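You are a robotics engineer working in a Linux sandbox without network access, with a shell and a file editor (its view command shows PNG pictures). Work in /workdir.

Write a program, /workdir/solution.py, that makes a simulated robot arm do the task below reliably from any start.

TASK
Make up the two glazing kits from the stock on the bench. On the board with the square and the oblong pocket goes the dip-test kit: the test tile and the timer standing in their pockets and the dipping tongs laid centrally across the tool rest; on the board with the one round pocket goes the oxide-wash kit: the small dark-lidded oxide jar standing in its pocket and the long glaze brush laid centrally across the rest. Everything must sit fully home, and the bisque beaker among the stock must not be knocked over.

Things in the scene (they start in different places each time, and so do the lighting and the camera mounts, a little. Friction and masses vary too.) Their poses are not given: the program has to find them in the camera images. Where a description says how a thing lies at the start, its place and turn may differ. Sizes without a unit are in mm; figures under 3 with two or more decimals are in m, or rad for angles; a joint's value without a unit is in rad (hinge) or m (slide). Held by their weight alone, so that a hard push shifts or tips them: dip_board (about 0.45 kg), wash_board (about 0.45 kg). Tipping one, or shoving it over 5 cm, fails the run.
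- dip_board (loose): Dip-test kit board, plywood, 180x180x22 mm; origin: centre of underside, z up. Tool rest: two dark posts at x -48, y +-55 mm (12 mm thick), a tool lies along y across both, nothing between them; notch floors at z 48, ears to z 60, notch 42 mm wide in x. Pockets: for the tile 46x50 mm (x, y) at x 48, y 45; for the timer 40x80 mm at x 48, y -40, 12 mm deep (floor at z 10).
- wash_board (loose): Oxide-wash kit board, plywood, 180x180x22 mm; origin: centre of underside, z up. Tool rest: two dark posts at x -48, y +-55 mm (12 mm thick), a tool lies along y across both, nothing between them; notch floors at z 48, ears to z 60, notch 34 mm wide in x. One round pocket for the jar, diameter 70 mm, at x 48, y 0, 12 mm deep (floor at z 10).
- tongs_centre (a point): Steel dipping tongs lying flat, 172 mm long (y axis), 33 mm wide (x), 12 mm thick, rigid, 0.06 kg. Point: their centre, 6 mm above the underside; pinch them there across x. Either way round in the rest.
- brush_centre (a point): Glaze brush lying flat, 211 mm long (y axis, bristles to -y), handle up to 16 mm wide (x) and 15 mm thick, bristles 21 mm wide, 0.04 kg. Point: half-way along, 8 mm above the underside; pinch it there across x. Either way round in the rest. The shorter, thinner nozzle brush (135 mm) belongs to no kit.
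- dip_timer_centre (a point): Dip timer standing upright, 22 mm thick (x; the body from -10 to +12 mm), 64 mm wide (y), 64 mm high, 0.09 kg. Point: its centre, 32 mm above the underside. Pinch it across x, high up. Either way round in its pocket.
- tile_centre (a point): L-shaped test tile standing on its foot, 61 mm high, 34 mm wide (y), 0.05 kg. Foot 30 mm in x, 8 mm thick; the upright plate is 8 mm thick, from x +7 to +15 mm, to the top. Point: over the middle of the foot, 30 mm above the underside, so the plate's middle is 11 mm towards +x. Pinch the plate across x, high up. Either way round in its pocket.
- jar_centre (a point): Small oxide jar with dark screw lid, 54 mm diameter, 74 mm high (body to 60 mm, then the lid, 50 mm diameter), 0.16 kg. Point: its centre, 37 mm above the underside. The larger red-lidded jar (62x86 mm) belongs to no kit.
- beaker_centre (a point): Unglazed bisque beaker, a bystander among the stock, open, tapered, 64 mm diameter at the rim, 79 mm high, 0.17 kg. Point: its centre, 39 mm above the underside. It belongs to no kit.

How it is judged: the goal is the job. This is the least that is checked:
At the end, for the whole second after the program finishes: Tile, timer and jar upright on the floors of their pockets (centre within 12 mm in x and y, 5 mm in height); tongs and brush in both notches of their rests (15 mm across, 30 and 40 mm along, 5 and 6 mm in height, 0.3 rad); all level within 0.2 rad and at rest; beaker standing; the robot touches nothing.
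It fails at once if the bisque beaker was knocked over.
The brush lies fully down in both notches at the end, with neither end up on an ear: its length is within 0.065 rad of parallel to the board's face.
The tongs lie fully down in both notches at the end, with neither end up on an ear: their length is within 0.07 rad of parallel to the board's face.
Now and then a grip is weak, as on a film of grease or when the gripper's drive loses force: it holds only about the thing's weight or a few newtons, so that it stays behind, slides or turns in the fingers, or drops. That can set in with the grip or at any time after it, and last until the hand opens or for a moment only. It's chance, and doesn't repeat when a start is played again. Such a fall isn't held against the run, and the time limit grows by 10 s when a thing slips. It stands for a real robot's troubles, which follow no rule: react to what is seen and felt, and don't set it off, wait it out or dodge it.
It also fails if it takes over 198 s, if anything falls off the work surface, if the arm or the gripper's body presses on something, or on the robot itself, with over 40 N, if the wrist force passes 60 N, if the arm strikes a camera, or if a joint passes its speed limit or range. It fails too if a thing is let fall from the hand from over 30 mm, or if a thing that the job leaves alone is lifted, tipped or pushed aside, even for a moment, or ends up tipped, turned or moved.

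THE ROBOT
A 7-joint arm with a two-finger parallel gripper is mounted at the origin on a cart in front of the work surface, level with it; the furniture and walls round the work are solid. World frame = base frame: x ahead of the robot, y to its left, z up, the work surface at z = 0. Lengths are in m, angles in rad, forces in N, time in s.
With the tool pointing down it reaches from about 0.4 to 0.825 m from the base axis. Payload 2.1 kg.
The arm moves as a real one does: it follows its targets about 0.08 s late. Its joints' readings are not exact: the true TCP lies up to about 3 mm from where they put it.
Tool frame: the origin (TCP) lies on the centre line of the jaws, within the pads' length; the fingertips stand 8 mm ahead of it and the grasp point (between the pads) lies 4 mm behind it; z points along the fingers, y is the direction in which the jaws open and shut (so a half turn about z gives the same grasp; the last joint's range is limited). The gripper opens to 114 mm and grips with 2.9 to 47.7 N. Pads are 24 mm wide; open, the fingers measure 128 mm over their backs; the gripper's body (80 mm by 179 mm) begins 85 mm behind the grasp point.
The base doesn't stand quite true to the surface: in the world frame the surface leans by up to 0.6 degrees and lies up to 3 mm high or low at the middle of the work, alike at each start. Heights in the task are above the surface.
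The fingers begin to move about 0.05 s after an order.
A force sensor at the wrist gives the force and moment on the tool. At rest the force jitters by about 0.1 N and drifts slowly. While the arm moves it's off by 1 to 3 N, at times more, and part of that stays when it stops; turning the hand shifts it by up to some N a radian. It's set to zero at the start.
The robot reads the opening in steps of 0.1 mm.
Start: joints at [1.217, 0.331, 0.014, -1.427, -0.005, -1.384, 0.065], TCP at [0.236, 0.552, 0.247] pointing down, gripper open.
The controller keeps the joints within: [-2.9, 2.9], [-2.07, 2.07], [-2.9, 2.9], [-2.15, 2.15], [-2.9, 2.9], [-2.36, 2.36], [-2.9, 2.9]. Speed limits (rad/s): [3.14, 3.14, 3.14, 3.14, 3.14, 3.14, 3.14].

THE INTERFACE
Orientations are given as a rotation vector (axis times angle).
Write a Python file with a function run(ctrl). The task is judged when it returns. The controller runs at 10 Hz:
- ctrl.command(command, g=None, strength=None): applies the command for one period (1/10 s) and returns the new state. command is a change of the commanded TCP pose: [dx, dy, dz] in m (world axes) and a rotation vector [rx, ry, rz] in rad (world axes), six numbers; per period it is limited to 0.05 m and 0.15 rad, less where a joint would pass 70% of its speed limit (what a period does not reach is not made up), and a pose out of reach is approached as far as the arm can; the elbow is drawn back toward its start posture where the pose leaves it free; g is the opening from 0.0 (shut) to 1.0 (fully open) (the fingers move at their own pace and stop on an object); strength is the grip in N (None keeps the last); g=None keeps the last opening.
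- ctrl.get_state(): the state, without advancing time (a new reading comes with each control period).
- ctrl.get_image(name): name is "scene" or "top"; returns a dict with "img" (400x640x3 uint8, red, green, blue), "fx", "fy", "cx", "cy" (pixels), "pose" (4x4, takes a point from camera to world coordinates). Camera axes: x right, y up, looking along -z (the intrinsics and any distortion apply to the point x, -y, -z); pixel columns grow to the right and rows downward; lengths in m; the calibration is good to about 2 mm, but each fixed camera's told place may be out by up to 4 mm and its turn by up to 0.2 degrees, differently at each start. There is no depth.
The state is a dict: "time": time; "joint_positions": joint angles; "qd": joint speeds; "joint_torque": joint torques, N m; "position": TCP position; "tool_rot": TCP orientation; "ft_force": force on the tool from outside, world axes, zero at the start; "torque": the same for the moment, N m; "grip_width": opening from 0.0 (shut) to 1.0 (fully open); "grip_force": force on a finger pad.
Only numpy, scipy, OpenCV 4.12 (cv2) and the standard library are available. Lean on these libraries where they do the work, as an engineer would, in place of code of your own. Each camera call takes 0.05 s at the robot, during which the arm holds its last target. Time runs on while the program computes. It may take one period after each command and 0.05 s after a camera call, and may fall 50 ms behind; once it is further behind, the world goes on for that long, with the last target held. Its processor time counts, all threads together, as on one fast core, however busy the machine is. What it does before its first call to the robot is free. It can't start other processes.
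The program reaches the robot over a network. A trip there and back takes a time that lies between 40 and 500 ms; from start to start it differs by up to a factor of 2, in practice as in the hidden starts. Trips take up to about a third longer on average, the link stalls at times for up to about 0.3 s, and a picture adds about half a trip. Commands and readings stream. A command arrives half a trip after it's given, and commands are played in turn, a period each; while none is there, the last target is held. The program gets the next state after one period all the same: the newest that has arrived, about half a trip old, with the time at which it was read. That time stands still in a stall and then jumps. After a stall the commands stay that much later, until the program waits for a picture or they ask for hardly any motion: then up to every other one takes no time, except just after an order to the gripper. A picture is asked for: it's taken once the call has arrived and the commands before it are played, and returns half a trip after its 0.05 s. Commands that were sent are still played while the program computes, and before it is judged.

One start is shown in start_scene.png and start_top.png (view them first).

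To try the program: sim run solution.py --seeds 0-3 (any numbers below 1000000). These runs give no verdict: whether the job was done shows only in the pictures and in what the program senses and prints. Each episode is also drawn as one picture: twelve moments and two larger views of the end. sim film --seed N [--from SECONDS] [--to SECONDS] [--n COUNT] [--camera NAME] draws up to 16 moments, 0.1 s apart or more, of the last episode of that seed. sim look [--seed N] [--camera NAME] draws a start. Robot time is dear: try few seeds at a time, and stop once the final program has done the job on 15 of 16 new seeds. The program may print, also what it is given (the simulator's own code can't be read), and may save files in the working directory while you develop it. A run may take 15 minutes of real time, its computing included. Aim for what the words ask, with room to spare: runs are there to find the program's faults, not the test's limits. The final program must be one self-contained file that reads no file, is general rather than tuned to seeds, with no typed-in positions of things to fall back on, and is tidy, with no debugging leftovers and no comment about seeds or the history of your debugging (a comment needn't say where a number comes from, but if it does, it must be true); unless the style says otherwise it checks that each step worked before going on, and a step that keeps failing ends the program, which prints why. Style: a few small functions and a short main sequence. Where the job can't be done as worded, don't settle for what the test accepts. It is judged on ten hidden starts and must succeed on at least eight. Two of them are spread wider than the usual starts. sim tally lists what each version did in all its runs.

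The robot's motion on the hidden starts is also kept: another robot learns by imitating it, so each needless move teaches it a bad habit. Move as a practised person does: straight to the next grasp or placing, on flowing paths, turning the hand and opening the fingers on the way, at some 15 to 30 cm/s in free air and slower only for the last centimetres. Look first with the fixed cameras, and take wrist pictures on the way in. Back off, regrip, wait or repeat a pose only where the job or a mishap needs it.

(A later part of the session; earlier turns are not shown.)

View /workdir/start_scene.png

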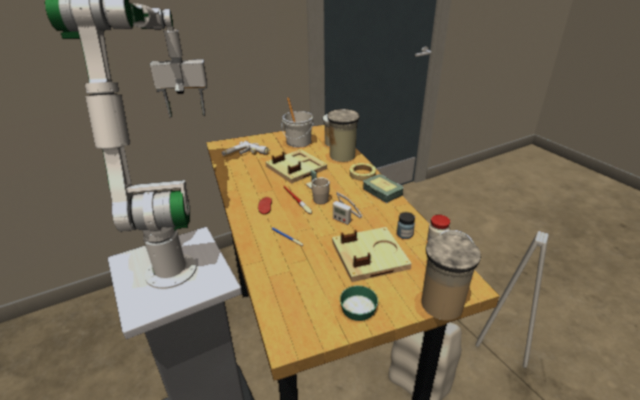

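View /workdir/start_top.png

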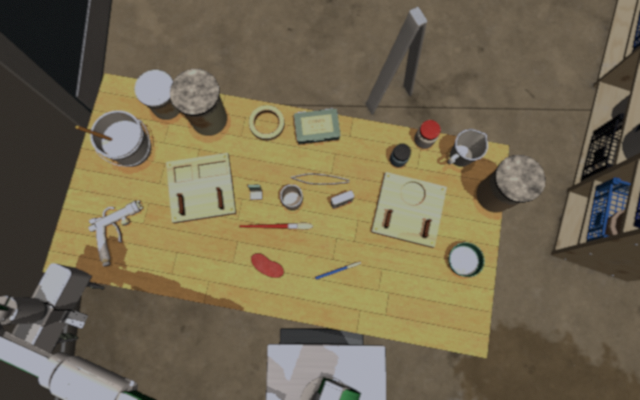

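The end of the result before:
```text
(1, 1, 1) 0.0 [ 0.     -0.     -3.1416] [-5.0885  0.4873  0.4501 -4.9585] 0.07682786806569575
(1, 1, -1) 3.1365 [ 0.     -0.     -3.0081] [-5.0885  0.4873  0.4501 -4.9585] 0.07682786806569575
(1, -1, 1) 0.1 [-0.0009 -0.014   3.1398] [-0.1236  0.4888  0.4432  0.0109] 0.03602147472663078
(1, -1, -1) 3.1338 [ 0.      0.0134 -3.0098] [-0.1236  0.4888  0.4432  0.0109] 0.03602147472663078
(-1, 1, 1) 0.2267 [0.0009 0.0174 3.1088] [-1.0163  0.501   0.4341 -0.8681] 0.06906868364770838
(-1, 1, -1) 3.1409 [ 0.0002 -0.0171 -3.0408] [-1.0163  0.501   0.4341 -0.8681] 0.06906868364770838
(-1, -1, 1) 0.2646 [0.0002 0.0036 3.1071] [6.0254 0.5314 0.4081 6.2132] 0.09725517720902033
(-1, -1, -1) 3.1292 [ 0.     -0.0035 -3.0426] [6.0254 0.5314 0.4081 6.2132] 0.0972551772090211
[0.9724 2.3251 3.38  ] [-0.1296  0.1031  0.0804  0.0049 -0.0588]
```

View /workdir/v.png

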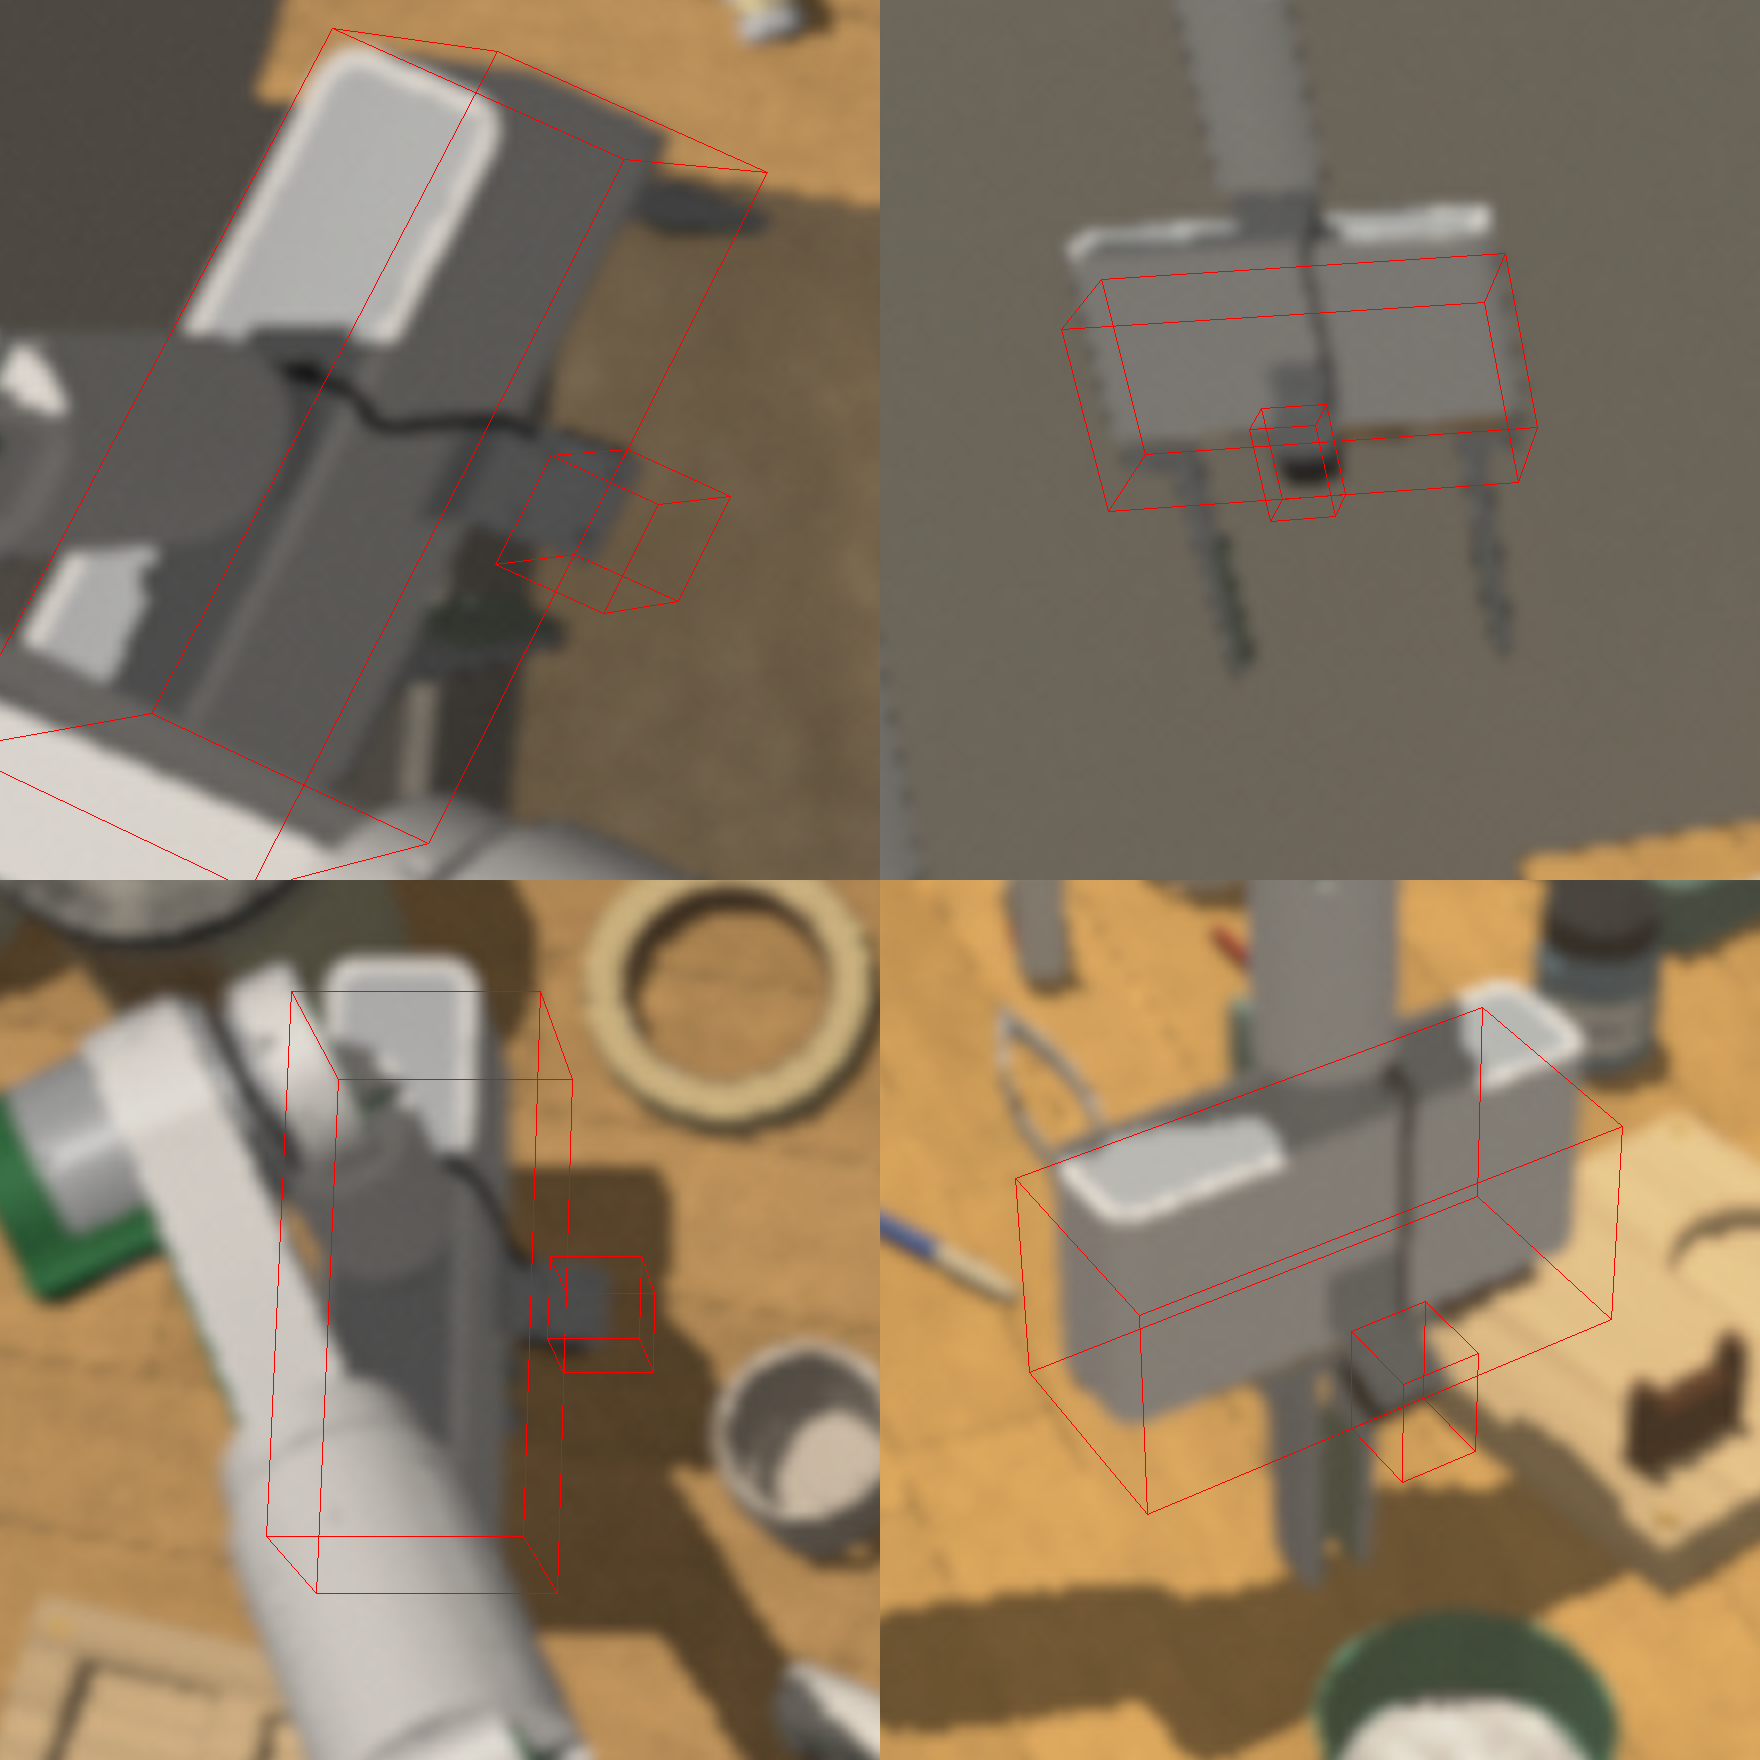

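```bash
cd /workdir; cat > dev/fk.py <<'E'
import sys,pickle;sys.path.insert(0,'dev')
from vis import *
np.set_printoptions(precision=4,suppress=True,linewidth=170)
L,I=pickle.load(open('dev/probe.pkl','rb'));Q=np.array([l[3]['joint_positions'] for l in L]);P=np.array([l[3]['position'] for l in L])
S=np.array([1,1,1,-1,1,-1,1]);r=Rotation.identity(len(Q));A=[];N=[]
for i,a in enumerate('zyzyzyz'):
    r=r*Rotation.from_euler(a,(Q[:,i]*S[i])[:,None])
    if i%2==0:
        for k in range(3):A.append(r.apply(np.eye(3)[k]).ravel())
A=np.array(A).T;x=np.linalg.lstsq(A,P.ravel())[0];print(x.reshape(4,3),abs(A@x-P.ravel()).max())
D=pickle.load(open('dev/set.pkl','rb'))
for cam in('top','scene'):
  o=[]
  for s in range(0,50,3):
    v=View(D[s][cam]);im=D[s][cam]['img'];g=np.mgrid[0.33:0.75:110j,-0.42:0.66:280j,0.03:0.03:1j].reshape(3,-1).T;u,w=v.project(g).astype(int).T;px=im[w,u].astype(float);wood=np.median(px,0);wh=px[px[:,2]>=np.percentile(px[:,2],99)].mean(0)
    o.append(np.r_[wood,wh/wood,[im[tuple(v.project(np.array(p)).astype(int)[::-1])]/wood for p in [(.8,.355,.195)]][0]])
  print(np.array(o).round(2))
E
python dev/fk.py
```

```text
[[-0.      0.0664  0.2136]
 [ 0.     -0.0673  0.475 ]
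 [-0.     -0.0361  0.4515]
 [-0.      0.      0.3322]] 1.1102230246251565e-15
[[176.   136.    85.     1.2    1.5    2.28   0.78   0.96   1.42]
 [176.   135.    85.     1.22   1.54   2.37   0.78   0.96   1.45]
 [162.   132.    82.     1.02   1.26   2.09   0.76   0.89   1.37]
 [186.   145.    89.     1.04   1.34   2.23   0.75   0.92   1.37]
 [183.   142.    89.     1.07   1.39   2.27   0.78   0.96   1.45]
 [183.   154.    94.     1.02   1.22   2.03   0.84   0.95   1.43]
 [169.   129.    79.     1.2    1.5    2.28   0.73   0.91   1.35]
 [175.   135.    85.     1.1    1.43   2.31   0.74   0.91   1.34]
 [163.   143.    88.     1.02   1.17   1.97   0.85   0.92   1.4 ]
 [169.   130.    80.     1.11   1.46   2.33   0.76   0.95   1.41]
 [162.   126.    80.     1.25   1.57   2.44   0.75   0.92   1.39]
 [181.   145.    92.     1.05   1.31   2.11   0.79   0.97   1.46]
 [180.   142.    85.     1.02   1.32   2.23   0.83   0.99   1.46]
 [192.   150.    93.     1.03   1.34   2.24   0.8    0.97   1.45]
 [175.   138.    87.     1.03   1.32   2.15   0.79   0.96   1.44]
 [159.   122.    75.     1.22   1.53   2.31   0.79   0.98   1.45]
 [186.   138.    83.     1.06   1.45   2.25   0.78   0.97   1.41]]
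[[199.   153.    88.     1.09   1.36   2.19   0.75   0.94   1.48]
 [196.   149.    84.     1.11   1.41   2.33   0.74   0.95   1.52]
 [209.   158.    90.     1.06   1.38   2.38   0.76   0.95   1.54]
 [224.   172.    97.     1.05   1.36   2.33   0.78   0.97   1.57]
 [188.   144.    81.     1.11   1.42   2.39   0.78   0.98   1.59]
 [199.   151.    84.     1.04   1.37   2.41   0.78   0.97   1.57]
 [218.   160.    89.     1.07   1.38   2.26   0.75   0.94   1.49]
 [211.   161.    90.     1.09   1.41   2.4    0.74   0.94   1.53]
 [213.   169.    95.     1.02   1.3    2.31   0.81   0.98   1.6 ]
 [203.   151.    85.     1.11   1.44   2.41   0.77   0.97   1.56]
 [161.   124.    71.     1.23   1.56   2.62   0.74   0.93   1.52]
 [155.   123.    71.     1.13   1.41   2.39   0.76   0.94   1.52]
 [212.   156.    83.     1.04   1.4    2.42   0.76   0.96   1.57]
 [194.   145.    80.     1.06   1.38   2.32   0.74   0.93   1.49]
 [205.   157.    89.     1.09   1.41   2.39   0.78   0.98   1.6 ]
 [183.   136.    77.     1.16   1.47   2.36   0.77   0.96   1.52]
 [198.   145.    78.     1.08   1.41   2.29   0.78   0.99   1.56]]
```

```bash
cd /workdir; cat > solution.py <<'E'
"""Make up the dip-test kit and the oxide-wash kit.

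Things are found by drawing simple models of them into both fixed cameras' pictures. Grasps and paths are
chosen on a height map of what was found. After a mishap, and at the end, the arm clears the view and looks again.

Poses of things are 4x4 matrices. A hand pose is (x, y, z, yaw, pitch): the jaws always shut along the level
direction `yaw`, and the fingers lean about that line by `pitch`. Models are in mm, all else in m.
"""
from collections import Counter, namedtuple
from itertools import product

import cv2
import numpy as np
from scipy import fft
from scipy.ndimage import uniform_filter1d
from scipy.optimize import least_squares
from scipy.spatial.transform import Rotation

MM = 1e-3
UP = np.array([0.0, 0.0, 1.0])
BENCH = np.array([0.97, 2.33, 3.38]) * MM  # the surface is z = BENCH . (x, y, 1), measured by touch
AREA = np.array([[0.26, -0.58], [0.92, 0.62]])  # corners of the region that is searched


class Failure(Exception):
    """The job cannot go on."""


class Mishap(Exception):
    """A step went wrong and may be tried again after a fresh look."""


# ---------------------------------------------------------------- geometry and models

def frame(position=(0, 0, 0), turn=(0, 0, 0)):
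    pose = np.eye(4)
    pose[:3, :3], pose[:3, 3] = Rotation.from_rotvec(turn).as_matrix(), position
    return pose


def apply(pose, points):
    return points @ np.swapaxes(pose[..., :3, :3], -1, -2) + pose[..., None, :3, 3]


def nudged(pose, step):
    """The pose shifted by step[:3] and turned about its own origin by step[3:], in world axes."""
    moved = frame(turn=step[3:]) @ pose
    moved[:3, 3] = pose[:3, 3] + step[:3]
    return moved


def bench_z(place):
    return BENCH[0] * place[0] + BENCH[1] * place[1] + BENCH[2]


def grid(*axes):
    return np.array(list(product(*axes)), float)


def rect(x0, x1, y0, y1, z):
    return np.array([(x0, y0, z), (x1, y0, z), (x1, y1, z), (x0, y1, z)], float)


def ring(radius, z, x=0.0, sides=16):
    angle = (np.arange(sides) + 0.5) * 2 * np.pi / sides
    return np.c_[x + radius * np.cos(angle), radius * np.sin(angle), np.full(sides, z)]


def walls(low, high, colour):
    return [(np.array([low[i - 1], low[i], high[i], high[i - 1]]), colour) for i in range(len(low))]


def prism(low, high, colour):
    return walls(low, high, colour) + [(low[::-1], colour), (high, colour)]


def box(x0, x1, y0, y1, z0, z1, colour):
    return prism(rect(x0, x1, y0, y1, z0), rect(x0, x1, y0, y1, z1), colour)


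def drum(radius, z0, z1, colour):
    return prism(ring(radius, z0), ring(radius, z1), colour)


def rod(stations, colour):
    """A round bar along y through (y, radius) stations."""
    rings = [ring(radius, y, sides=6)[:, [1, 2, 0]] for y, radius in stations]
    return [walls(a, b, colour) for a, b in zip(rings, rings[1:])]


def band(stations, colour):
    """A thin strip on edge through (x, y) stations."""
    return [prism(*[np.array([(xa - 1.2, ya, z), (xa + 1.2, ya, z), (xb + 1.2, yb, z), (xb - 1.2, yb, z)])
                    for z in (-5, 5)], colour) for (xa, ya), (xb, yb) in zip(stations, stations[1:])]


def board(notch, pockets):
    slab = box(-90, 90, -90, 90, 0, 22, PLYWOOD) + [f for rim in pockets for f in walls(rim, rim - 12 * UP, PLYWOOD)]
    a, b = -48 - notch / 2, -48 + notch / 2
    post = [(a - 6, b + 6, 22, 48), (a - 6, a, 48, 60), (b, b + 6, 48, 60)]
    return [slab] + [box(x0, x1, y - 6, y + 6, z0, z1, WALNUT) for y in (-55, 55) for x0, x1, z0, z1 in post]


def timer():
    marks = [(-24, 24, 1, 24, DISPLAY), (-22, -14, -20, -12, RED), (-4, 4, -20, -12, BLACK), (14, 22, -20, -12, BLACK)]
    return [box(-10, 12, -31, 31, -32, 32, WHITE) + [box(-11, -10, *mark)[0] for mark in marks]]


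class Shape:
    """A model made of convex parts, each a list of (corners, colour) faces."""

    def __init__(self, parts, round_about=None):
        faces = [face * MM for part in parts for face, _ in part]
        normals = np.array([np.cross(f[1] - f[0], f[2] - f[1]) for f in faces])
        self.round_about = round_about
        self.points = np.vstack(faces)
        self.starts = np.cumsum([0] + [len(face) for face in faces])
        self.normals = normals / np.linalg.norm(normals, axis=1, keepdims=True)
        self.colours = np.array([colour for part in parts for _, colour in part])
        self.hulls = [np.unique(np.vstack([face for face, _ in part]), axis=0) * MM for part in parts]
        self.hubs = np.array([hull.mean(0) for hull, part in zip(self.hulls, parts) for _ in part])
        self.edges = np.unique(np.vstack([f + t * (np.roll(f, 1, 0) - f) for f in faces
                                          for t in (0, 1 / 3, 2 / 3)]).round(3), axis=0)


# Red, green and blue as multiples of the bench's.
PLYWOOD, WALNUT, STEEL = (1.05, 1.19, 1.42), (0.48, 0.40, 0.48), (0.85, 1.05, 1.70)
WHITE, BISQUE, TEAL = (1.13, 1.45, 2.35), (1.08, 1.28, 1.90), (0.62, 0.95, 1.40)
RED, BRISTLE, BLACK = (0.78, 0.35, 0.48), (1.08, 1.30, 1.70), (0.30, 0.37, 0.57)
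BLUE, DISPLAY, GREY = (0.55, 0.85, 1.55), (0.65, 0.90, 1.25), (0.72, 0.90, 1.38)
TONG_ARM = np.array([(3, -86), (10, -45), (14, -15), (15, 10), (11, 45), (0.5, 86)])
TUB = Shape([drum(56, 0, 175, GREY), drum(63, 175, 188, GREY)], 2)

SHAPES = {
    "dip_board": Shape(board(42, [rect(25, 71, 20, 70, 22), rect(28, 68, -80, 0, 22)])),
    "wash_board": Shape(board(34, [ring(35, 22, x=48)])),
    "tub": TUB,
    "other_tub": TUB,
    "red_jar": Shape([drum(31, 0, 72, BISQUE), drum(28, 72, 86, RED)], 2),
    "jar": Shape([drum(27, -37, 23, BLUE), drum(25, 23, 37, BLACK)], 2),
    "beaker": Shape([walls(ring(29, 40), ring(22, -33), GREY) + [(ring(22, -33), BISQUE)]
                     + walls(ring(25, -39), ring(32, 40), BISQUE) + walls(ring(32, 40), ring(29, 40), BISQUE)], 2),
    "brush": Shape(rod([(-34, 7.5), (0, 7), (105.5, 3)], RED) + rod([(-62, 8), (-34, 8)], WHITE)
                   + rod([(-105.5, 4), (-85, 10.5), (-62, 8)], BRISTLE), 1),
    "timer": Shape(timer()),
    "tile": Shape([box(-15, 15, -17, 17, -30, -22, BISQUE), box(7, 15, -17, 17, -22, -10, BISQUE),
                   box(7, 15, -17, 17, -10, 31, TEAL)]),
    "tongs": Shape(band(TONG_ARM, STEEL) + band(TONG_ARM * (-1, 1), STEEL)),
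}
BOARDS = ("dip_board", "wash_board")
TOOLS = ("brush", "tongs")
HOMES = {"tile": ("dip_board", (48, 45, 40)), "timer": ("dip_board", (48, -40, 42)),
         "tongs": ("dip_board", (-48, 0, 54)), "jar": ("wash_board", (48, 0, 47)),
         "brush": ("wash_board", (-48, 0, 55.5))}
UPRIGHT = [(0, 0, 0)]
TOPPLED = [(0, np.pi / 2, 0), (0, -np.pi / 2, 0), (np.pi / 2, 0, 0), (-np.pi / 2, 0, 0)]
FALLEN = {"jar": TOPPLED[:1], "timer": TOPPLED, "tile": TOPPLED[:1] + TOPPLED[2:] + [(0, -1.96, 0)]}


def home(name, world):
    on, place = HOMES[name]
    return world[on] @ frame(np.array(place) * MM)


def resting(name, pose, height=0.0):
    """The pose raised or lowered until the thing's lowest point is `height` above the bench."""
    lowest = apply(pose, SHAPES[name].points)[:, 2].min()
    return frame((bench_z(pose[:3, 3]) + height - lowest) * UP) @ pose


def without(world, name):
    return {other: pose for other, pose in world.items() if other != name}


# ---------------------------------------------------------------- seeing

FINE = 4  # drawings are made this many times finer than the picture
OPPONENT = np.array([[0.5, 0.5, 0.0], [1.2, -1.2, 0.0], [-0.4, -0.4, 0.8]], np.float32)
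FREE = np.eye(6)
FLAT = FREE[[0, 1, 5]]
POOR_FIT = 0.6


class View:
    """A fixed camera and its latest picture, as brightness, redness and blueness against the bench."""

    def __init__(self, ctrl, name):
        self.ctrl, self.name = ctrl, name
        shot = ctrl.get_image(name)
        self.pose = np.array(shot["pose"])
        self.focal, self.centre = np.array([-shot["fx"], shot["fy"]]), np.array([shot["cx"], shot["cy"]])
        u, v = self.project(np.mgrid[0.33:0.75:70j, -0.42:0.66:180j, 0:0:1j].reshape(3, -1).T).astype(int).T
        bench = shot["img"][v, u]
        self.wood, self.mix = np.median(bench, axis=0), OPPONENT.copy()
        white = OPPONENT @ (bench[bench[:, 2] >= np.percentile(bench[:, 2], 99)].mean(0) / self.wood - 1)
        usual = OPPONENT @ (np.array(WHITE) - 1)
        self.mix[1] += (usual[1] / usual[2] - white[1] / white[2]) * OPPONENT[2]  # undo the light's tint
        self.look(shot)

    def look(self, shot=None):
        shot = shot or self.ctrl.get_image(self.name)
        self.image = (shot["img"] / self.wood - 1).astype(np.float32) @ self.mix.T

    def project(self, points, pose=None):
        pose = self.pose if pose is None else pose
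        local = (points - pose[:3, 3]) @ pose[:3, :3]
        return self.centre + self.focal * local[..., :2] / local[..., 2:]

    def point_at(self, pixel, z):
        ray = self.pose[:3, :3] @ np.r_[(pixel - self.centre) / self.focal, 1.0]
        return self.pose[:3, 3] + ray * (z - self.pose[2, 3]) / ray[2]

    def window(self, points, margin):
        pixels, size = self.project(points), np.array(self.image.shape[1::-1])
        low = np.clip(pixels.min(0) - margin, 0, size - 2).astype(int)
        high = np.clip(pixels.max(0) + margin + 2, low + 2, size).astype(int)
        return low, self.image[low[1]:high[1], low[0]:high[0]]


def soften(drawing):
    """Bring a drawing to the camera's resolution and sharpness."""
    small = cv2.resize(np.float32(drawing), None, fx=1 / FINE, fy=1 / FINE, interpolation=cv2.INTER_AREA)
    return cv2.GaussianBlur(small, (0, 0), 0.75)


def unshadowed(image):
    """Play down such darkening as a shadow could cause."""
    out = image.copy()
    out[..., 0] -= 0.7 * image[..., 0].clip(-0.45, 0)
    return out


class Patch:
    """The part of one view round a thing, to be compared with a drawing of it among its neighbours."""

    def __init__(self, view, name, pose, world, margin=6):
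        self.view, self.name = view, name
        self.corner, self.seen = view.window(apply(pose, SHAPES[name].points), margin)
        self.behind, self.before = np.zeros((2, self.seen.shape[0] * FINE, self.seen.shape[1] * FINE), np.uint16)
        self.palette = np.zeros((1, 3))
        for other, at in sorted(without(world, name).items(), key=lambda item: -self.depth(*item)):
            if np.linalg.norm(view.project(at[:3, 3]) - view.project(pose[:3, 3])) < 100:
                layer = self.behind if self.depth(other, at) > self.depth(name, pose) else self.before
                self.palette = self.paint(layer, other, at)

    def depth(self, name, pose):
        return np.linalg.norm(pose[:3, 3] - self.view.pose[:3, 3]) + (name in BOARDS)

    def paint(self, labels, name, pose):
        """Draw a thing's visible faces as labels; return the palette extended by their colours."""
        shape = SHAPES[name]
        points, normals = apply(pose, shape.points), shape.normals @ pose[:3, :3].T
        pixels = np.rint(((self.view.project(points) - self.corner + 0.5) * FINE - 0.5) * 16).astype(np.int32)
        facing = np.sum(normals * (self.view.pose[:3, 3] - points[shape.starts[:-1]]), axis=1) > 0
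        order = np.argsort((shape.hubs @ pose[2, :3]).round(6), kind="stable")
        for i in order[facing[order]].tolist():
            cv2.fillConvexPoly(labels, pixels[shape.starts[i]:shape.starts[i + 1]], len(self.palette) + i, shift=4)
        colours = (shape.colours * (0.5 + 0.5 * normals[:, 2:].clip(0)) - 1) @ OPPONENT.T
        return np.vstack([self.palette, colours]).astype(np.float32)

    def draw(self, pose):
        labels = self.behind.copy()
        palette = self.paint(labels, self.name, pose)
        return np.where(self.before > 0, self.before, labels), palette

    def equations(self, pose, steps):
        """Robust normal equations for the pose steps, with the faces' colours left nearly free."""
        labels, palette = self.draw(pose)
        used = np.flatnonzero(np.bincount(labels.ravel()))
        cover = np.array([soften(labels == k).ravel() for k in used])
        error = raw = self.seen.reshape(-1, 3) - cover.T @ palette[used]
        for _ in range(2):
            weight = np.tile(1 / (1 + (unshadowed(error) ** 2).sum(1) / 0.2 ** 2), (3, 1, 1))
            weight[0] /= 1 + (error[:, 0].clip(None, 0) / 0.12) ** 2
            explain = np.linalg.inv((cover * weight) @ cover.T + np.eye(len(used), dtype="f") / 2) @ (cover * weight)
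            tint = np.einsum("ckp,pc->kc", explain, raw)
            error = raw - cover.T @ tint
        palette[used] += tint
        ahead, back = (np.array([soften(palette.take(self.draw(nudged(pose, step))[0], axis=0)) for step in side])
                       for side in (steps, -steps))
        slopes = (ahead - back).reshape(len(steps), -1, 3).transpose(2, 0, 1) / 2
        weighted, unexplained = slopes * weight, slopes - slopes @ explain.transpose(0, 2, 1) @ cover
        return np.c_[np.einsum("cip,cjp->ij", weighted, unexplained), np.einsum("cip,pc->i", weighted, error)]

    def misfit(self, pose):
        """The error that the drawing leaves, as a share of the thing's contrast: 0 is perfect, 1 is nothing there."""
        labels, palette = self.draw(pose)
        drawn = unshadowed(soften(palette.take(labels, axis=0)))
        empty = soften(palette.take(np.where(self.before > 0, self.before, self.behind), axis=0))
        near = cv2.dilate(soften(labels >= len(self.palette)), np.ones((3, 3))) > 0.1
        error, contrast = (((drawn - unshadowed(other))[near] ** 2).sum() for other in (self.seen, empty))
        return min((error + 0.2) / (contrast + 0.4), 1.2)


def misfit(views, name, pose, world):
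    return np.mean([Patch(view, name, pose, world).misfit(pose) for view in views])


def fit(views, name, pose, world, freedoms=FLAT, rounds=8):
    """Refine a pose along the given freedoms until its drawing agrees with the views."""
    shape, patches = SHAPES[name], [Patch(view, name, pose, world) for view in views]
    steps = freedoms * np.repeat([1.5 * MM, 1.5 * MM / np.linalg.norm(shape.points, axis=1).mean()], 3)
    if shape.round_about:
        axis = pose[:3, shape.round_about]
        steps[:, 3:] -= np.outer(steps[:, 3:] @ axis, axis)
    for _ in range(rounds):
        system = sum(patch.equations(pose, steps) for patch in patches)
        move = (1.3 * np.linalg.solve(system[:, :-1] + 0.01 * np.eye(len(steps)), system[:, -1])).clip(-2.5, 2.5)
        pose = nudged(pose, move @ steps)
        if np.abs(move).max() < 0.12:
            break
    return pose


def candidates(view, name, stances, count):
    """The poses on the bench that best match the view: `count` different places for each stance."""
    shape = SHAPES[name]
    corner, area = view.window(grid(*AREA.T, (0, shape.points[:, 2].max())), 0)
    area, size = unshadowed(area), [fft.next_fast_len(n, True) for n in area.shape[:2]]
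    spectrum = fft.rfft2(np.dstack([area, (area ** 2).sum(2)]).transpose(2, 0, 1), size)
    for stance in stances:
        radius = np.linalg.norm(apply(frame(turn=stance), shape.points)[:, :2], axis=1).max()
        turns = 1 if shape.round_about == 2 and not any(stance) else int(min(radius, 0.085) * 600)
        found, kept = [], []
        for yaw in np.arange(turns) * 2 * np.pi / turns:
            pose = resting(name, frame((*AREA.mean(0), 0), yaw * UP) @ frame(turn=stance))
            patch = Patch(view, name, pose, {}, margin=3)
            labels, palette = patch.draw(pose)
            model = unshadowed(soften(palette.take(labels, axis=0)))
            near = cv2.dilate(np.float32(soften(labels > 0) > 0.1), np.ones((3, 3)))
            kernel = fft.fft(fft.rfft(np.dstack([2 * model, -near]).transpose(2, 0, 1), size[1]), size[0], axis=1)
            match = fft.irfft2((spectrum * kernel.conj()).sum(0), size)
            match = match[:area.shape[0] - near.shape[0], :area.shape[1] - near.shape[1]] / (model ** 2).sum()
            for _ in range(count):
                _, score, _, at = cv2.minMaxLoc(match)
                cv2.circle(match, at, min(near.shape) // 2, -9, -1)
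                place = view.point_at(view.project(pose[:3, 3]) - patch.corner + corner + at, pose[2, 3])
                found.append((score, frame(place - pose[:3, 3]) @ pose))
        for _, pose in sorted(found, key=lambda item: -item[0]):
            if len(kept) < count and all(np.linalg.norm((pose - other)[:2, 3]) > radius for other in kept):
                kept.append(pose)
        yield from kept


def locate(views, name, world):
    """Find a thing that stands on the bench the right way up."""
    guesses = [fit(views[:1], name, pose, world, rounds=2) for pose in candidates(views[0], name, UPRIGHT, 4)
               if all(np.linalg.norm((pose - other)[:2, 3]) > 0.03 for other in world.values())]
    if guesses:
        pose = fit(views[:1], name, min(guesses, key=lambda guess: misfit(views, name, guess, world)), world)
        if misfit(views[:1], name, pose, world) < POOR_FIT:
            return pose
    raise Failure(f"cannot see the {name}")


def locate_boards(views):
    """Find both boards and tell them apart by the dark lines of their pockets' walls."""
    def dip_likeness(pose):
        total = 0.0
        for view in views:
            at = fit([view], BOARDS[0], pose, {}, rounds=2)
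            patches = [Patch(view, name, at, {}) for name in BOARDS]
            pixels = view.project(apply(at, grid(range(5, 85, 2), range(-82, 83, 2), [22]) * MM))
            pictures = [(soften(p.draw(at)[1][p.draw(at)[0]]), p.corner) for p in patches] + [(view.image, 0)]
            dip, wash, seen = (cv2.remap(cv2.morphologyEx(picture[..., 0], cv2.MORPH_BLACKHAT, np.ones((7, 7))),
                                         np.float32([pixels - corner]), None, cv2.INTER_LINEAR)[0]
                               for picture, corner in pictures)
            total += np.corrcoef(dip - wash, seen)[0, 1]
        return total

    poses = [fit(views[:1], BOARDS[0], pose, {}, rounds=3) for pose in candidates(views[0], BOARDS[0], UPRIGHT, 2)]
    poses.sort(key=dip_likeness, reverse=True)
    boards = {name: fit(views[:1], name, pose, {}) for name, pose in zip(BOARDS, poses)}
    if len(boards) < 2 or any(misfit(views, name, pose, {}) > 0.85 for name, pose in boards.items()):
        raise Failure("cannot see both boards")
    return boards


def reconcile(views, world):
    """Share out the two cameras' disagreement between their mounts, and move the things to match."""
    names = [*BOARDS, *HOMES, "beaker"]
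    places = np.array([world[name][:3, 3] for name in names])
    side = np.array([fit(views[1:], name, world[name], world)[:3, 3] for name in names])
    pixels = [views[0].project(places), views[1].project(side)]

    def mounts(x):
        return [nudged(view.pose, step * np.repeat([2 * MM, 0.0015], 3)) for view, step in zip(views, (x[:6], x[6:12]))]

    def errors(x):
        moved = places + x[12:].reshape(-1, 3) * (20 * MM, 20 * MM, 0.3 * MM)
        return np.r_[x, np.ravel([(v.project(moved, m) - p) / 0.25 for v, m, p in zip(views, mounts(x), pixels)])]

    before = {name: views[0].project(pose[:3, 3]) for name, pose in world.items()}
    views[0].pose, views[1].pose = mounts(least_squares(errors, np.zeros(12 + places.size), loss="soft_l1", ftol=1e-3).x)
    for name, pose in world.items():
        pose[:3, 3] = views[0].point_at(before[name], pose[2, 3])


def survey(views):
    """Find everything at the start. Returns poses by name."""
    world = locate_boards(views)
    for name in SHAPES:
        if name not in world:
            world[name] = locate(views, name, world)
    reconcile(views, world)
    return world


def relocate(views, name, world):
    """Find a thing that may have fallen anywhere, any way up."""
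    def badness(pose):
        turn = Rotation.from_matrix(pose[:3, :3] @ world[name][:3, :3].T).magnitude()
        return misfit(views, name, pose, world) + 0.01 * turn + 0.3 * np.linalg.norm((pose - world[name])[:2, 3])

    top, ground, guesses = views[0], Terrain({b: world[b] for b in BOARDS}), [world[name]]
    for pose in candidates(top, name, UPRIGHT + FALLEN.get(name, []), 8):
        rise = ground.height(apply(pose, SHAPES[name].edges), 0).mean() - bench_z(pose[:3, 3])
        pose = frame(top.point_at(top.project(pose[:3, 3]), pose[2, 3] + rise) - pose[:3, 3]) @ pose
        guesses += [nudged(pose, FREE[5] * quarter * np.pi / 2) for quarter in range(4)]
    pose = min((fit(views, name, guess, world, FREE, 14) for guess in sorted(guesses, key=badness)[:8]), key=badness)
    if misfit(views, name, pose, world) > POOR_FIT:
        raise Mishap(f"cannot see the {name}")
    return pose


def is_home(name, world):
    off = np.linalg.inv(home(name, world)) @ world[name]
    if name in TOOLS:
        at_posts = apply(off, grid([0], (-0.055, 0.055), [0]))
        return np.all(np.abs(at_posts[:, [0, 2]]) < (0.012, 0.006)) and abs(off[1, 3]) < 0.015
    return np.all(np.abs(off[:3, 3]) < (0.011, 0.011, 0.0045)) and off[2, 2] > np.cos(0.15)


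def review(views, world, handled):
    """Look again and bring the poses of the boards and of the handled things up to date."""
    for view in views:
        view.look()
    for name in BOARDS:
        pose = fit(views, name, world[name], world)
        if np.abs(apply(pose, SHAPES[name].hubs) - apply(world[name], SHAPES[name].hubs)).max() > 2.5 * MM:
            world[name] = pose
    for name in handled:
        world[name] = fit(views, name, world[name], world, FREE)
        if not is_home(name, world) or misfit(views, name, world[name], world) > POOR_FIT:
            world[name] = relocate(views, name, world)


# ---------------------------------------------------------------- planning

DOWN = Rotation.from_matrix([[0, 1, 0], [1, 0, 0], [0, 0, -1]])
SHOULDER, UPPER_ARM, FOREARM, TOOL, SIDESTEP = 0.2136, 0.475, 0.4515, 0.3322, 0.037  # fitted to the arm's readings
BODY = np.vstack([grid(np.linspace(-40, 35, 5), np.linspace(-94, 94, 11), (-87, -185)),
                  grid([-58], (-16, 0, 16), (-87, -135))]) * MM
PERIOD, TICKS = 0.1, 4  # paths are checked TICKS times a period
TRAVEL, CLIMB, CREEP, SWING = 0.27, 0.18, 0.04, 1.1  # m/s, and rad/s for the last

# Ways to pinch each thing: TCP in its frame, direction of the jaws, width, and how much less that way is liked.
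PINCHES = {
    "tile": [((11, 0, 13), 0, 8, 0), ((11, 0, 13), np.pi / 2, 34, 0.5)],
    "timer": [((1, 0, 12), 0, 22, 0), ((1, 0, 12), np.pi / 2, 64, 0.5)],
    "jar": [((0, 0, 12), yaw, 54, 0) for yaw in np.arange(12) * np.pi / 12],
    "brush": [((0, y, 2.5), 0, 15, abs(y) / 25) for y in (0, -25, 25)],
    "tongs": [((0, y, 4.5), 0, 33, abs(y) / 20) for y in (0, -20, 20)],
}
Plan = namedtuple("Plan", "cost name pick place width opening target")


def hand_frames(hands):
    hands = np.atleast_2d(hands)
    frames = np.tile(np.eye(4), (len(hands), 1, 1))
    frames[:, :3, :3] = (Rotation.from_euler("ZX", hands[:, 3:]) * DOWN).as_matrix()
    frames[:, :3, 3] = hands[:, :3]
    return frames


def hand_poses(frames):
    """The nearest hand poses with level jaws, their yaws taken within the last joint's turn."""
    place, jaws, fingers = frames[:, :3, 3], frames[:, :3, 1], frames[:, :3, 2]
    middle = np.arctan2(place[:, 1], place[:, 0]) - np.pi / 2
    yaw = middle + (np.arctan2(jaws[:, 1], jaws[:, 0]) - middle + np.pi) % (2 * np.pi) - np.pi
    return np.c_[place, yaw, np.arctan2(fingers[:, 1] * np.cos(yaw) - fingers[:, 0] * np.sin(yaw), -fingers[:, 2])]


def hand_points(opening):
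    sides = np.outer((-1, 1), opening / 2 + np.array([0, 8 * MM])).ravel()
    return np.vstack([grid(np.linspace(-0.012, 0.012, 4), sides, (0.008, -0.02, -0.05)), BODY])


def reachable(hands, spare=0.0):
    """Whether the elbow and wrist stay inside their ranges, and the wrist bent, with the elbow up."""
    frames = hand_frames(hands)
    x, y, z = (frames[:, :3, 3] - TOOL * frames[:, :3, 2] - SHOULDER * UP).T
    out = np.sqrt((x * x + y * y - SIDESTEP ** 2).clip(1e-6))
    heading = np.arctan2(y, x) + np.arctan2(SIDESTEP, out)
    bend = np.arccos(((out ** 2 + z * z - UPPER_ARM ** 2 - FOREARM ** 2) / (2 * UPPER_ARM * FOREARM)).clip(-1, 1))
    slope = np.arctan2(out, z) + np.arctan2(UPPER_ARM * np.sin(bend), FOREARM + UPPER_ARM * np.cos(bend))
    wrist = Rotation.from_euler("ZY", np.c_[heading, slope]).inv().as_matrix() @ frames[:, :3, :3]
    roll, spin = np.arctan2(wrist[:, 1, 2], wrist[:, 0, 2]), np.arctan2(-wrist[:, 2, 1], wrist[:, 2, 0])
    unwound = np.abs(spin - (heading - hands[:, 3] - np.pi / 2)) < np.pi
    return ((0.45 + spare < bend) & (bend < 2.145) & (wrist[:, 2, 2] < np.cos(0.35 + spare)) & (wrist[:, 2, 2] > -0.6)
            & (np.abs(roll) < 2.4) & (np.abs(spin) < 2.85 - spare) & unwound)


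class Terrain:
    """Height maps of the things on the bench, each widened by one of the margins."""
    CELL, ORIGIN, SIZE = 2 * MM, np.array([0.05, -0.7]), (475, 750)
    PENALTIES = {4: 20.0, 8: 2.0, 14: 0.3, 22: 0.1}  # for coming within so many mm of something

    def __init__(self, world):
        rows, columns = np.ogrid[:self.SIZE[0], :self.SIZE[1]]
        top = np.float32(bench_z((self.ORIGIN[0] + rows * self.CELL, self.ORIGIN[1] + columns * self.CELL)))
        parts = [apply(pose, hull) for name, pose in world.items() for hull in SHAPES[name].hulls]
        for part in sorted(parts, key=lambda points: points[:, 2].max()):
            cv2.fillConvexPoly(top, cv2.convexHull(self.cells(part)[:, ::-1].copy()), part[:, 2].max())
        self.maps = {0: top}
        for last, margin in zip([0, *self.PENALTIES], self.PENALTIES):
            disc = cv2.getStructuringElement(cv2.MORPH_ELLIPSE, (margin - last + 1,) * 2)
            self.maps[margin] = cv2.dilate(self.maps[last], disc)

    def cells(self, points):
        return np.rint((points[..., :2] - self.ORIGIN) / self.CELL).astype(np.int32)

    def height(self, points, margin):
        return self.maps[margin].take(self.cells(points) @ (self.SIZE[1], 1), mode="clip")

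    def overlap(self, points, margin):
        """How far each set of points would have to rise to be clear."""
        return (self.height(points, margin) - points[..., 2]).max(-1)

    def cost(self, hands, opening):
        points = apply(hand_frames(hands), hand_points(opening))
        crowding = sum(penalty * (self.overlap(points, margin) > 0) for margin, penalty in self.PENALTIES.items())
        possible = reachable(hands, 0.1) & (self.overlap(points, 0) < 0)
        return np.where(possible, crowding + 0.5 * hands[:, 4] ** 2, np.inf)


def grasps(name, pose, terrain):
    """Yield (dislike, hand pose, hand in the thing's frame, width) for the ways the thing can be taken as it lies."""
    leans = [0.0] if pose[2, 2] > 0.98 or name in TOOLS else np.radians(np.arange(-60, 61, 15))
    for (point, yaw, width, dislike), flip, lean in product(PINCHES[name], (0, np.pi), leans):
        held = pose @ hand_frames([*np.array(point) * MM, yaw + flip, lean])
        askew, pick = abs(held[0, 2, 1]), hand_poses(held)[0]
        if askew < 0.65 and abs(pick[4]) < 1.1:
            points = apply(hand_frames(pick)[0], hand_points((width + 10) * MM))
            rise = max(terrain.overlap(points, 0) + 2.5 * MM, 0.0)
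            if points[:, 2].min() + rise < pick[2]:
                pick[2] = held[0, 2, 3] = pick[2] + rise
                yield dislike + 4 * askew + 50 * rise, pick, np.linalg.inv(pose) @ held[0], width * MM


def best_plan(name, world, targets, hand):
    """The cheapest way to take a thing to one of the target poses, starting from the given hand pose."""
    terrain, best = Terrain(without(world, name)), Plan(np.inf, name, *[None] * 5)
    for dislike, pick, hold, width in grasps(name, world[name], terrain):
        places = hand_poses(targets @ hold)
        effort = (dislike + np.linalg.norm(pick[:2] - hand[:2]) + 0.12 * abs(pick[3] - hand[3])
                  + 0.15 * np.abs(places[:, 3] - pick[3]) + 0.2 * np.linalg.norm(places[:, :2] - pick[:2], axis=1))
        for slack, risk in ((28 * MM, 0.0), (20 * MM, 0.2), (13 * MM, 1.5)):
            costs = effort + risk + terrain.cost(pick[None], width + slack)
            if costs.min() < best.cost:
                costs += terrain.cost(places, width + 14 * MM)
                i = costs.argmin()
                if costs[i] < best.cost:
                    best = Plan(costs[i], name, pick, places[i], width, width + slack, targets[i])
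    return best


def plan_move(name, world, hand):
    """Plan to take a thing home or, where the hand can't do that in one go, to stand it on a free spot first."""
    turns = np.arange(12) * np.pi / 6
    homes = [home(name, world) @ frame(turn=yaw * UP) for yaw in (turns if name == "jar" else (0, np.pi))]
    plan = best_plan(name, world, np.array(homes), hand)
    if plan.cost > 20 or abs(plan.place[4]) > 0.3:
        spots = grid(np.arange(0.46, 0.69, 0.04), np.arange(-0.24, 0.33, 0.04), [0.012])
        spots = spots[Terrain(without(world, name)).overlap(spots[:, None] + SHAPES[name].edges * (1, 1, 0), 22) < 0]
        stands = [resting(name, frame(spot, yaw * UP)) for spot in spots for yaw in turns[::6 if name in TOOLS else 1]]
        detour = best_plan(name, world, np.array(stands), hand) if stands else plan
        if detour.cost < 20 or plan.cost == np.inf:
            return detour
    return plan


def timed(corners, speeds):
    """A flowing motion through the corner poses, TICKS poses a period."""
    legs = np.diff(corners, axis=0)
    times = np.maximum(np.linalg.norm(legs[:, :3], axis=1) / speeds, np.hypot(legs[:, 3], 1.8 * legs[:, 4]) / SWING)
    times = np.r_[0, np.cumsum(times + 1e-6)] + 0.17
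    clock = np.arange(1, np.ceil((times[-1] + 0.15) / PERIOD) * TICKS + 1) * PERIOD / TICKS
    path = uniform_filter1d([np.interp(clock, times, column) for column in corners.T], 15, mode="nearest").T
    path[-1] = corners[-1]
    return path


def route(start, goal, points, world, creep):
    """A short, low path for the hand's points over and round the things, slow for the last `creep` metres."""
    terrain, rise = Terrain(world), np.eye(5)[2]
    along = np.linspace(0, 1, 9)[:, None]
    span = goal[:2] - start[:2]
    sideways = np.r_[-span[1], span[0], 0, 0, 0] / max(np.linalg.norm(span), 0.2)
    options = product(np.arange(0.03, 0.28, 0.015), (0, -0.035, 0.035, -0.07, 0.07, -0.11, 0.11))
    for lift, bow in sorted(options, key=lambda option: option[0] + 0.45 * abs(option[1])):
        over_goal = goal + lift * rise
        over_start = start + max(over_goal[2] - start[2], 0.03 * (start[2] < 0.15)) * rise
        across = over_start + along * (over_goal - over_start) + np.sin(np.pi * along) * bow * sideways
        path = timed(np.vstack([start, across, goal + creep * rise, goal]), [CLIMB] + [TRAVEL] * 8 + [CLIMB, CREEP])
        away = path[np.minimum(*(np.linalg.norm((path - end) * (1, 1, 0, 0.08, 0.08), axis=1)
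                                 for end in (start, goal))) > 2 * MM]
        if all(terrain.overlap(apply(hand_frames(part), points), 14).max() < -0.012
               for part in (away[::8], away) if len(part)) and reachable(path[::TICKS])[3:].all():
            return path[TICKS - 1::TICKS]
    raise Mishap("no clear path")


# ---------------------------------------------------------------- moving

JAWS, GRIP, BUMP = 0.114, 16.0, 7.0  # full opening in m; grip, and the force that counts as a touch, in N
TRIES = 5


class Arm:
    """Streams hand poses to the controller and keeps track of the commanded one."""

    def __init__(self, ctrl):
        self.ctrl, self.opening = ctrl, JAWS
        self.state = ctrl.command(np.zeros(6))
        self.target = frame(self.state["position"], self.state["tool_rot"])
        self.hand = hand_poses(self.target[None])[0]

    @property
    def gap(self):
        return self.state["grip_width"] * JAWS

    def step(self, hand):
        target = hand_frames(hand)[0]
        turn = Rotation.from_matrix(target[:3, :3] @ self.target[:3, :3].T).as_rotvec()
        self.state = self.ctrl.command(np.r_[(target - self.target)[:3, 3], turn], self.opening / JAWS, GRIP)
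        self.hand, self.target = hand, target

    def follow(self, path, holding=None):
        """Run along a path. Returns False, with the pressure taken off, if something is touched on the way."""
        forces = [self.state["ft_force"]]
        for hand in path:
            self.step(hand)
            if holding and self.gap < max(holding - 10 * MM, holding / 2):
                raise Mishap("it slipped out of the fingers")
            forces.append(self.state["ft_force"])
            if len(forces) > 6 and np.linalg.norm(forces[-1] - np.median(forces[-15:], axis=0)) > BUMP:
                self.step(np.r_[self.state["position"], hand[3:]])
                return False
        return True

    def grip(self, width):
        self.opening, gaps = 0.0, []
        for _ in range(25):
            self.step(self.hand)
            gaps.append(self.gap)
            if self.gap < width + 3 * MM and (self.state["grip_force"] > 2 or np.ptp(gaps[-4:]) < 0.3 * MM):
                break
        if not 0.6 * width < self.gap < width + 6 * MM:
            raise Mishap(f"the jaws shut to {self.gap / MM:.0f} mm instead of {width / MM:.0f} mm")

    def release(self, opening):
        enough, self.opening = min(self.gap + 2 * MM, opening - MM), opening
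        for _ in range(15):
            self.step(self.hand)
            if self.gap > enough:
                return
        raise Failure("the jaws do not open")


def transfer(arm, plan, world):
    """Pick a thing up and set it down as planned, keeping its pose in `world` up to date."""
    name, others = plan.name, without(world, plan.name)
    in_hand = np.linalg.inv(hand_frames(plan.pick)[0]) @ world[name]
    load = np.vstack([hand_points(plan.width), apply(in_hand, SHAPES[name].edges)])
    fingers = np.vstack([hand_points(arm.opening), hand_points(plan.opening)])
    reach = route(arm.hand, plan.pick, fingers, world, 4 * MM)
    carry = route(plan.pick, plan.place, load, others, 14 * MM)

    arm.follow(reach[:4])
    arm.opening = plan.opening
    if not arm.follow(reach[4:]):
        raise Mishap("the hand touched something on the way in")
    try:
        arm.grip(plan.width)
        arm.follow(carry, holding=arm.gap)
    finally:
        world[name] = frame(arm.state["position"], arm.state["tool_rot"]) @ in_hand
        arm.release(max(arm.gap, plan.width) + 14 * MM)
    world[name] = plan.target


def clear_view(arm, world):
    """Lift the hand and draw it aside, so that the arm hides none of the kit from the top camera."""
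    bearings = np.array([np.arctan2(world[name][1, 3], world[name][0, 3]) for name in (*BOARDS, *HOMES)])
    here = np.arctan2(arm.hand[1], arm.hand[0])
    bearing = min(np.arange(-0.6, 1.2, 0.05),
                  key=lambda b: abs(b - here) + 20 * max(0.3 - np.abs(bearings - b).min(), 0))
    above = np.r_[arm.hand[:2], max(arm.hand[2] + 0.04, 0.14), arm.hand[3:]]
    aside = np.r_[0.42 * np.cos(bearing), 0.42 * np.sin(bearing), 0.22, np.clip(arm.hand[3], bearing - 4, bearing + 1), 0]
    if not arm.follow(timed(np.array([arm.hand, above, aside]), [CLIMB, TRAVEL])[TICKS - 1::TICKS]):
        raise Failure("the hand touched something while drawing back")


def put_away(arm, world, tries):
    """Move things, nearest first, until all should be home or a fresh look is needed."""
    while todo := [name for name in HOMES if not is_home(name, world)]:
        plan = min((plan_move(name, world, arm.hand) for name in todo), key=lambda option: option.cost)
        tries[plan.name] += 1
        if plan.cost == np.inf:
            raise Failure(f"no safe way to take the {plan.name} as it lies")
        if tries[plan.name] > TRIES:
            raise Failure(f"the {plan.name} is still not home after {TRIES} tries")
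        try:
            transfer(arm, plan, world)
        except Mishap as mishap:
            print(f"{plan.name}: {mishap}")
            return
        if not is_home(plan.name, world):
            return


def run(ctrl):
    cv2.setNumThreads(1)
    try:
        views = [View(ctrl, "top"), View(ctrl, "scene")]
        world, arm, tries = survey(views), Arm(ctrl), Counter()
        while not all(is_home(name, world) for name in HOMES):
            put_away(arm, world, tries)
            clear_view(arm, world)
            review(views, world, tries)
        print("both kits are made up")
    except (Failure, Mishap) as reason:
        print(f"stopped: {reason}")
E
cat > dev/t3.py <<'E'
import sys,pickle,time;sys.path.insert(0,'.')
from solution import *
import solution as S
D=pickle.load(open('dev/set.pkl','rb'))
class C:
    def __init__(s,d):s.d=d
    def get_image(s,n):return s.d[n]
def one(s):
    cv2.setNumThreads(1);t=time.process_time();c=C(D[s]);V=[View(c,'top'),View(c,'scene')]
    try:W=survey(V)
    except Failure as e:print(s,e);return
    t1=time.process_time();M={n:[misfit([v],n,W[n],W) for v in V] for n in W};W0=dict(W)
    im=D[s]['top']['img'][...,::-1].copy()
    for i,(n,p) in enumerate(W.items()):
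        u=V[0].project(p[:3,3]).astype(int);cv2.putText(im,dict(timer='ti',tile='L',tongs='to',beaker='be',brush='br').get(n,n[0]),u+(-5,4),0,.5,(255,0,0),1)
    hand=np.array([.236,.552,.247,-.4,0]);todo=list(HOMES);o=[];T=0
    while todo:
        p=min((plan_move(n,W,hand) for n in todo),key=lambda p:p.cost);todo.remove(p.name)
        if p.cost==np.inf:o.append(p.name+' INF');continue
        try:
            a=route(hand,p.pick,hand_points(p.opening),W,.004);b=route(p.pick,p.place,np.vstack([hand_points(p.width),apply(np.linalg.inv(hand_frames(p.pick)[0])@W[p.name],SHAPES[p.name].edges)]),without(W,p.name),.014)
        except Mishap:o.append(p.name+' NOPATH');continue
        T+=len(a)+len(b);W[p.name]=p.target;hand=p.place
        o.append(f"{p.name}{'' if is_home(p.name,W) else '!!'} {p.cost:.1f} w{p.width*1e3:.0f}+{(p.opening-p.width)*1e3:.0f} y{p.pick[3]:.1f}>{p.place[3]:.1f} h{(b[:,2].max()-p.pick[2])*1e3:.0f}")
    print(s,T,' | '.join(o));return M,t1-t,time.process_time()-t1,im[80:270,150:530],W0
if __name__=='__main__':
    from multiprocessing import Pool
    out=[o for o in Pool(4).map(one,[s for s in range(len(D)) if min(D[s]['top']['cc'],D[s]['scene']['cc'])>.32]) if o];np.set_printoptions(precision=2,suppress=True)
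    print(np.mean([o[1:3] for o in out],0))
    for n in SHAPES:print(n,*np.percentile([o[0][n] for o in out if n in o[0]],[50,90,100],axis=0).T)
    ims=[o[3] for o in out][-60:];ims+=[ims[0]*0]*(60-len(ims))
    cv2.imwrite('v.png',np.vstack([np.hstack(ims[i*5:i*5+5]) for i in range(12)]))
E
export OMP_NUM_THREADS=1 OPENBLAS_NUM_THREADS=1; time python dev/t3.py
```

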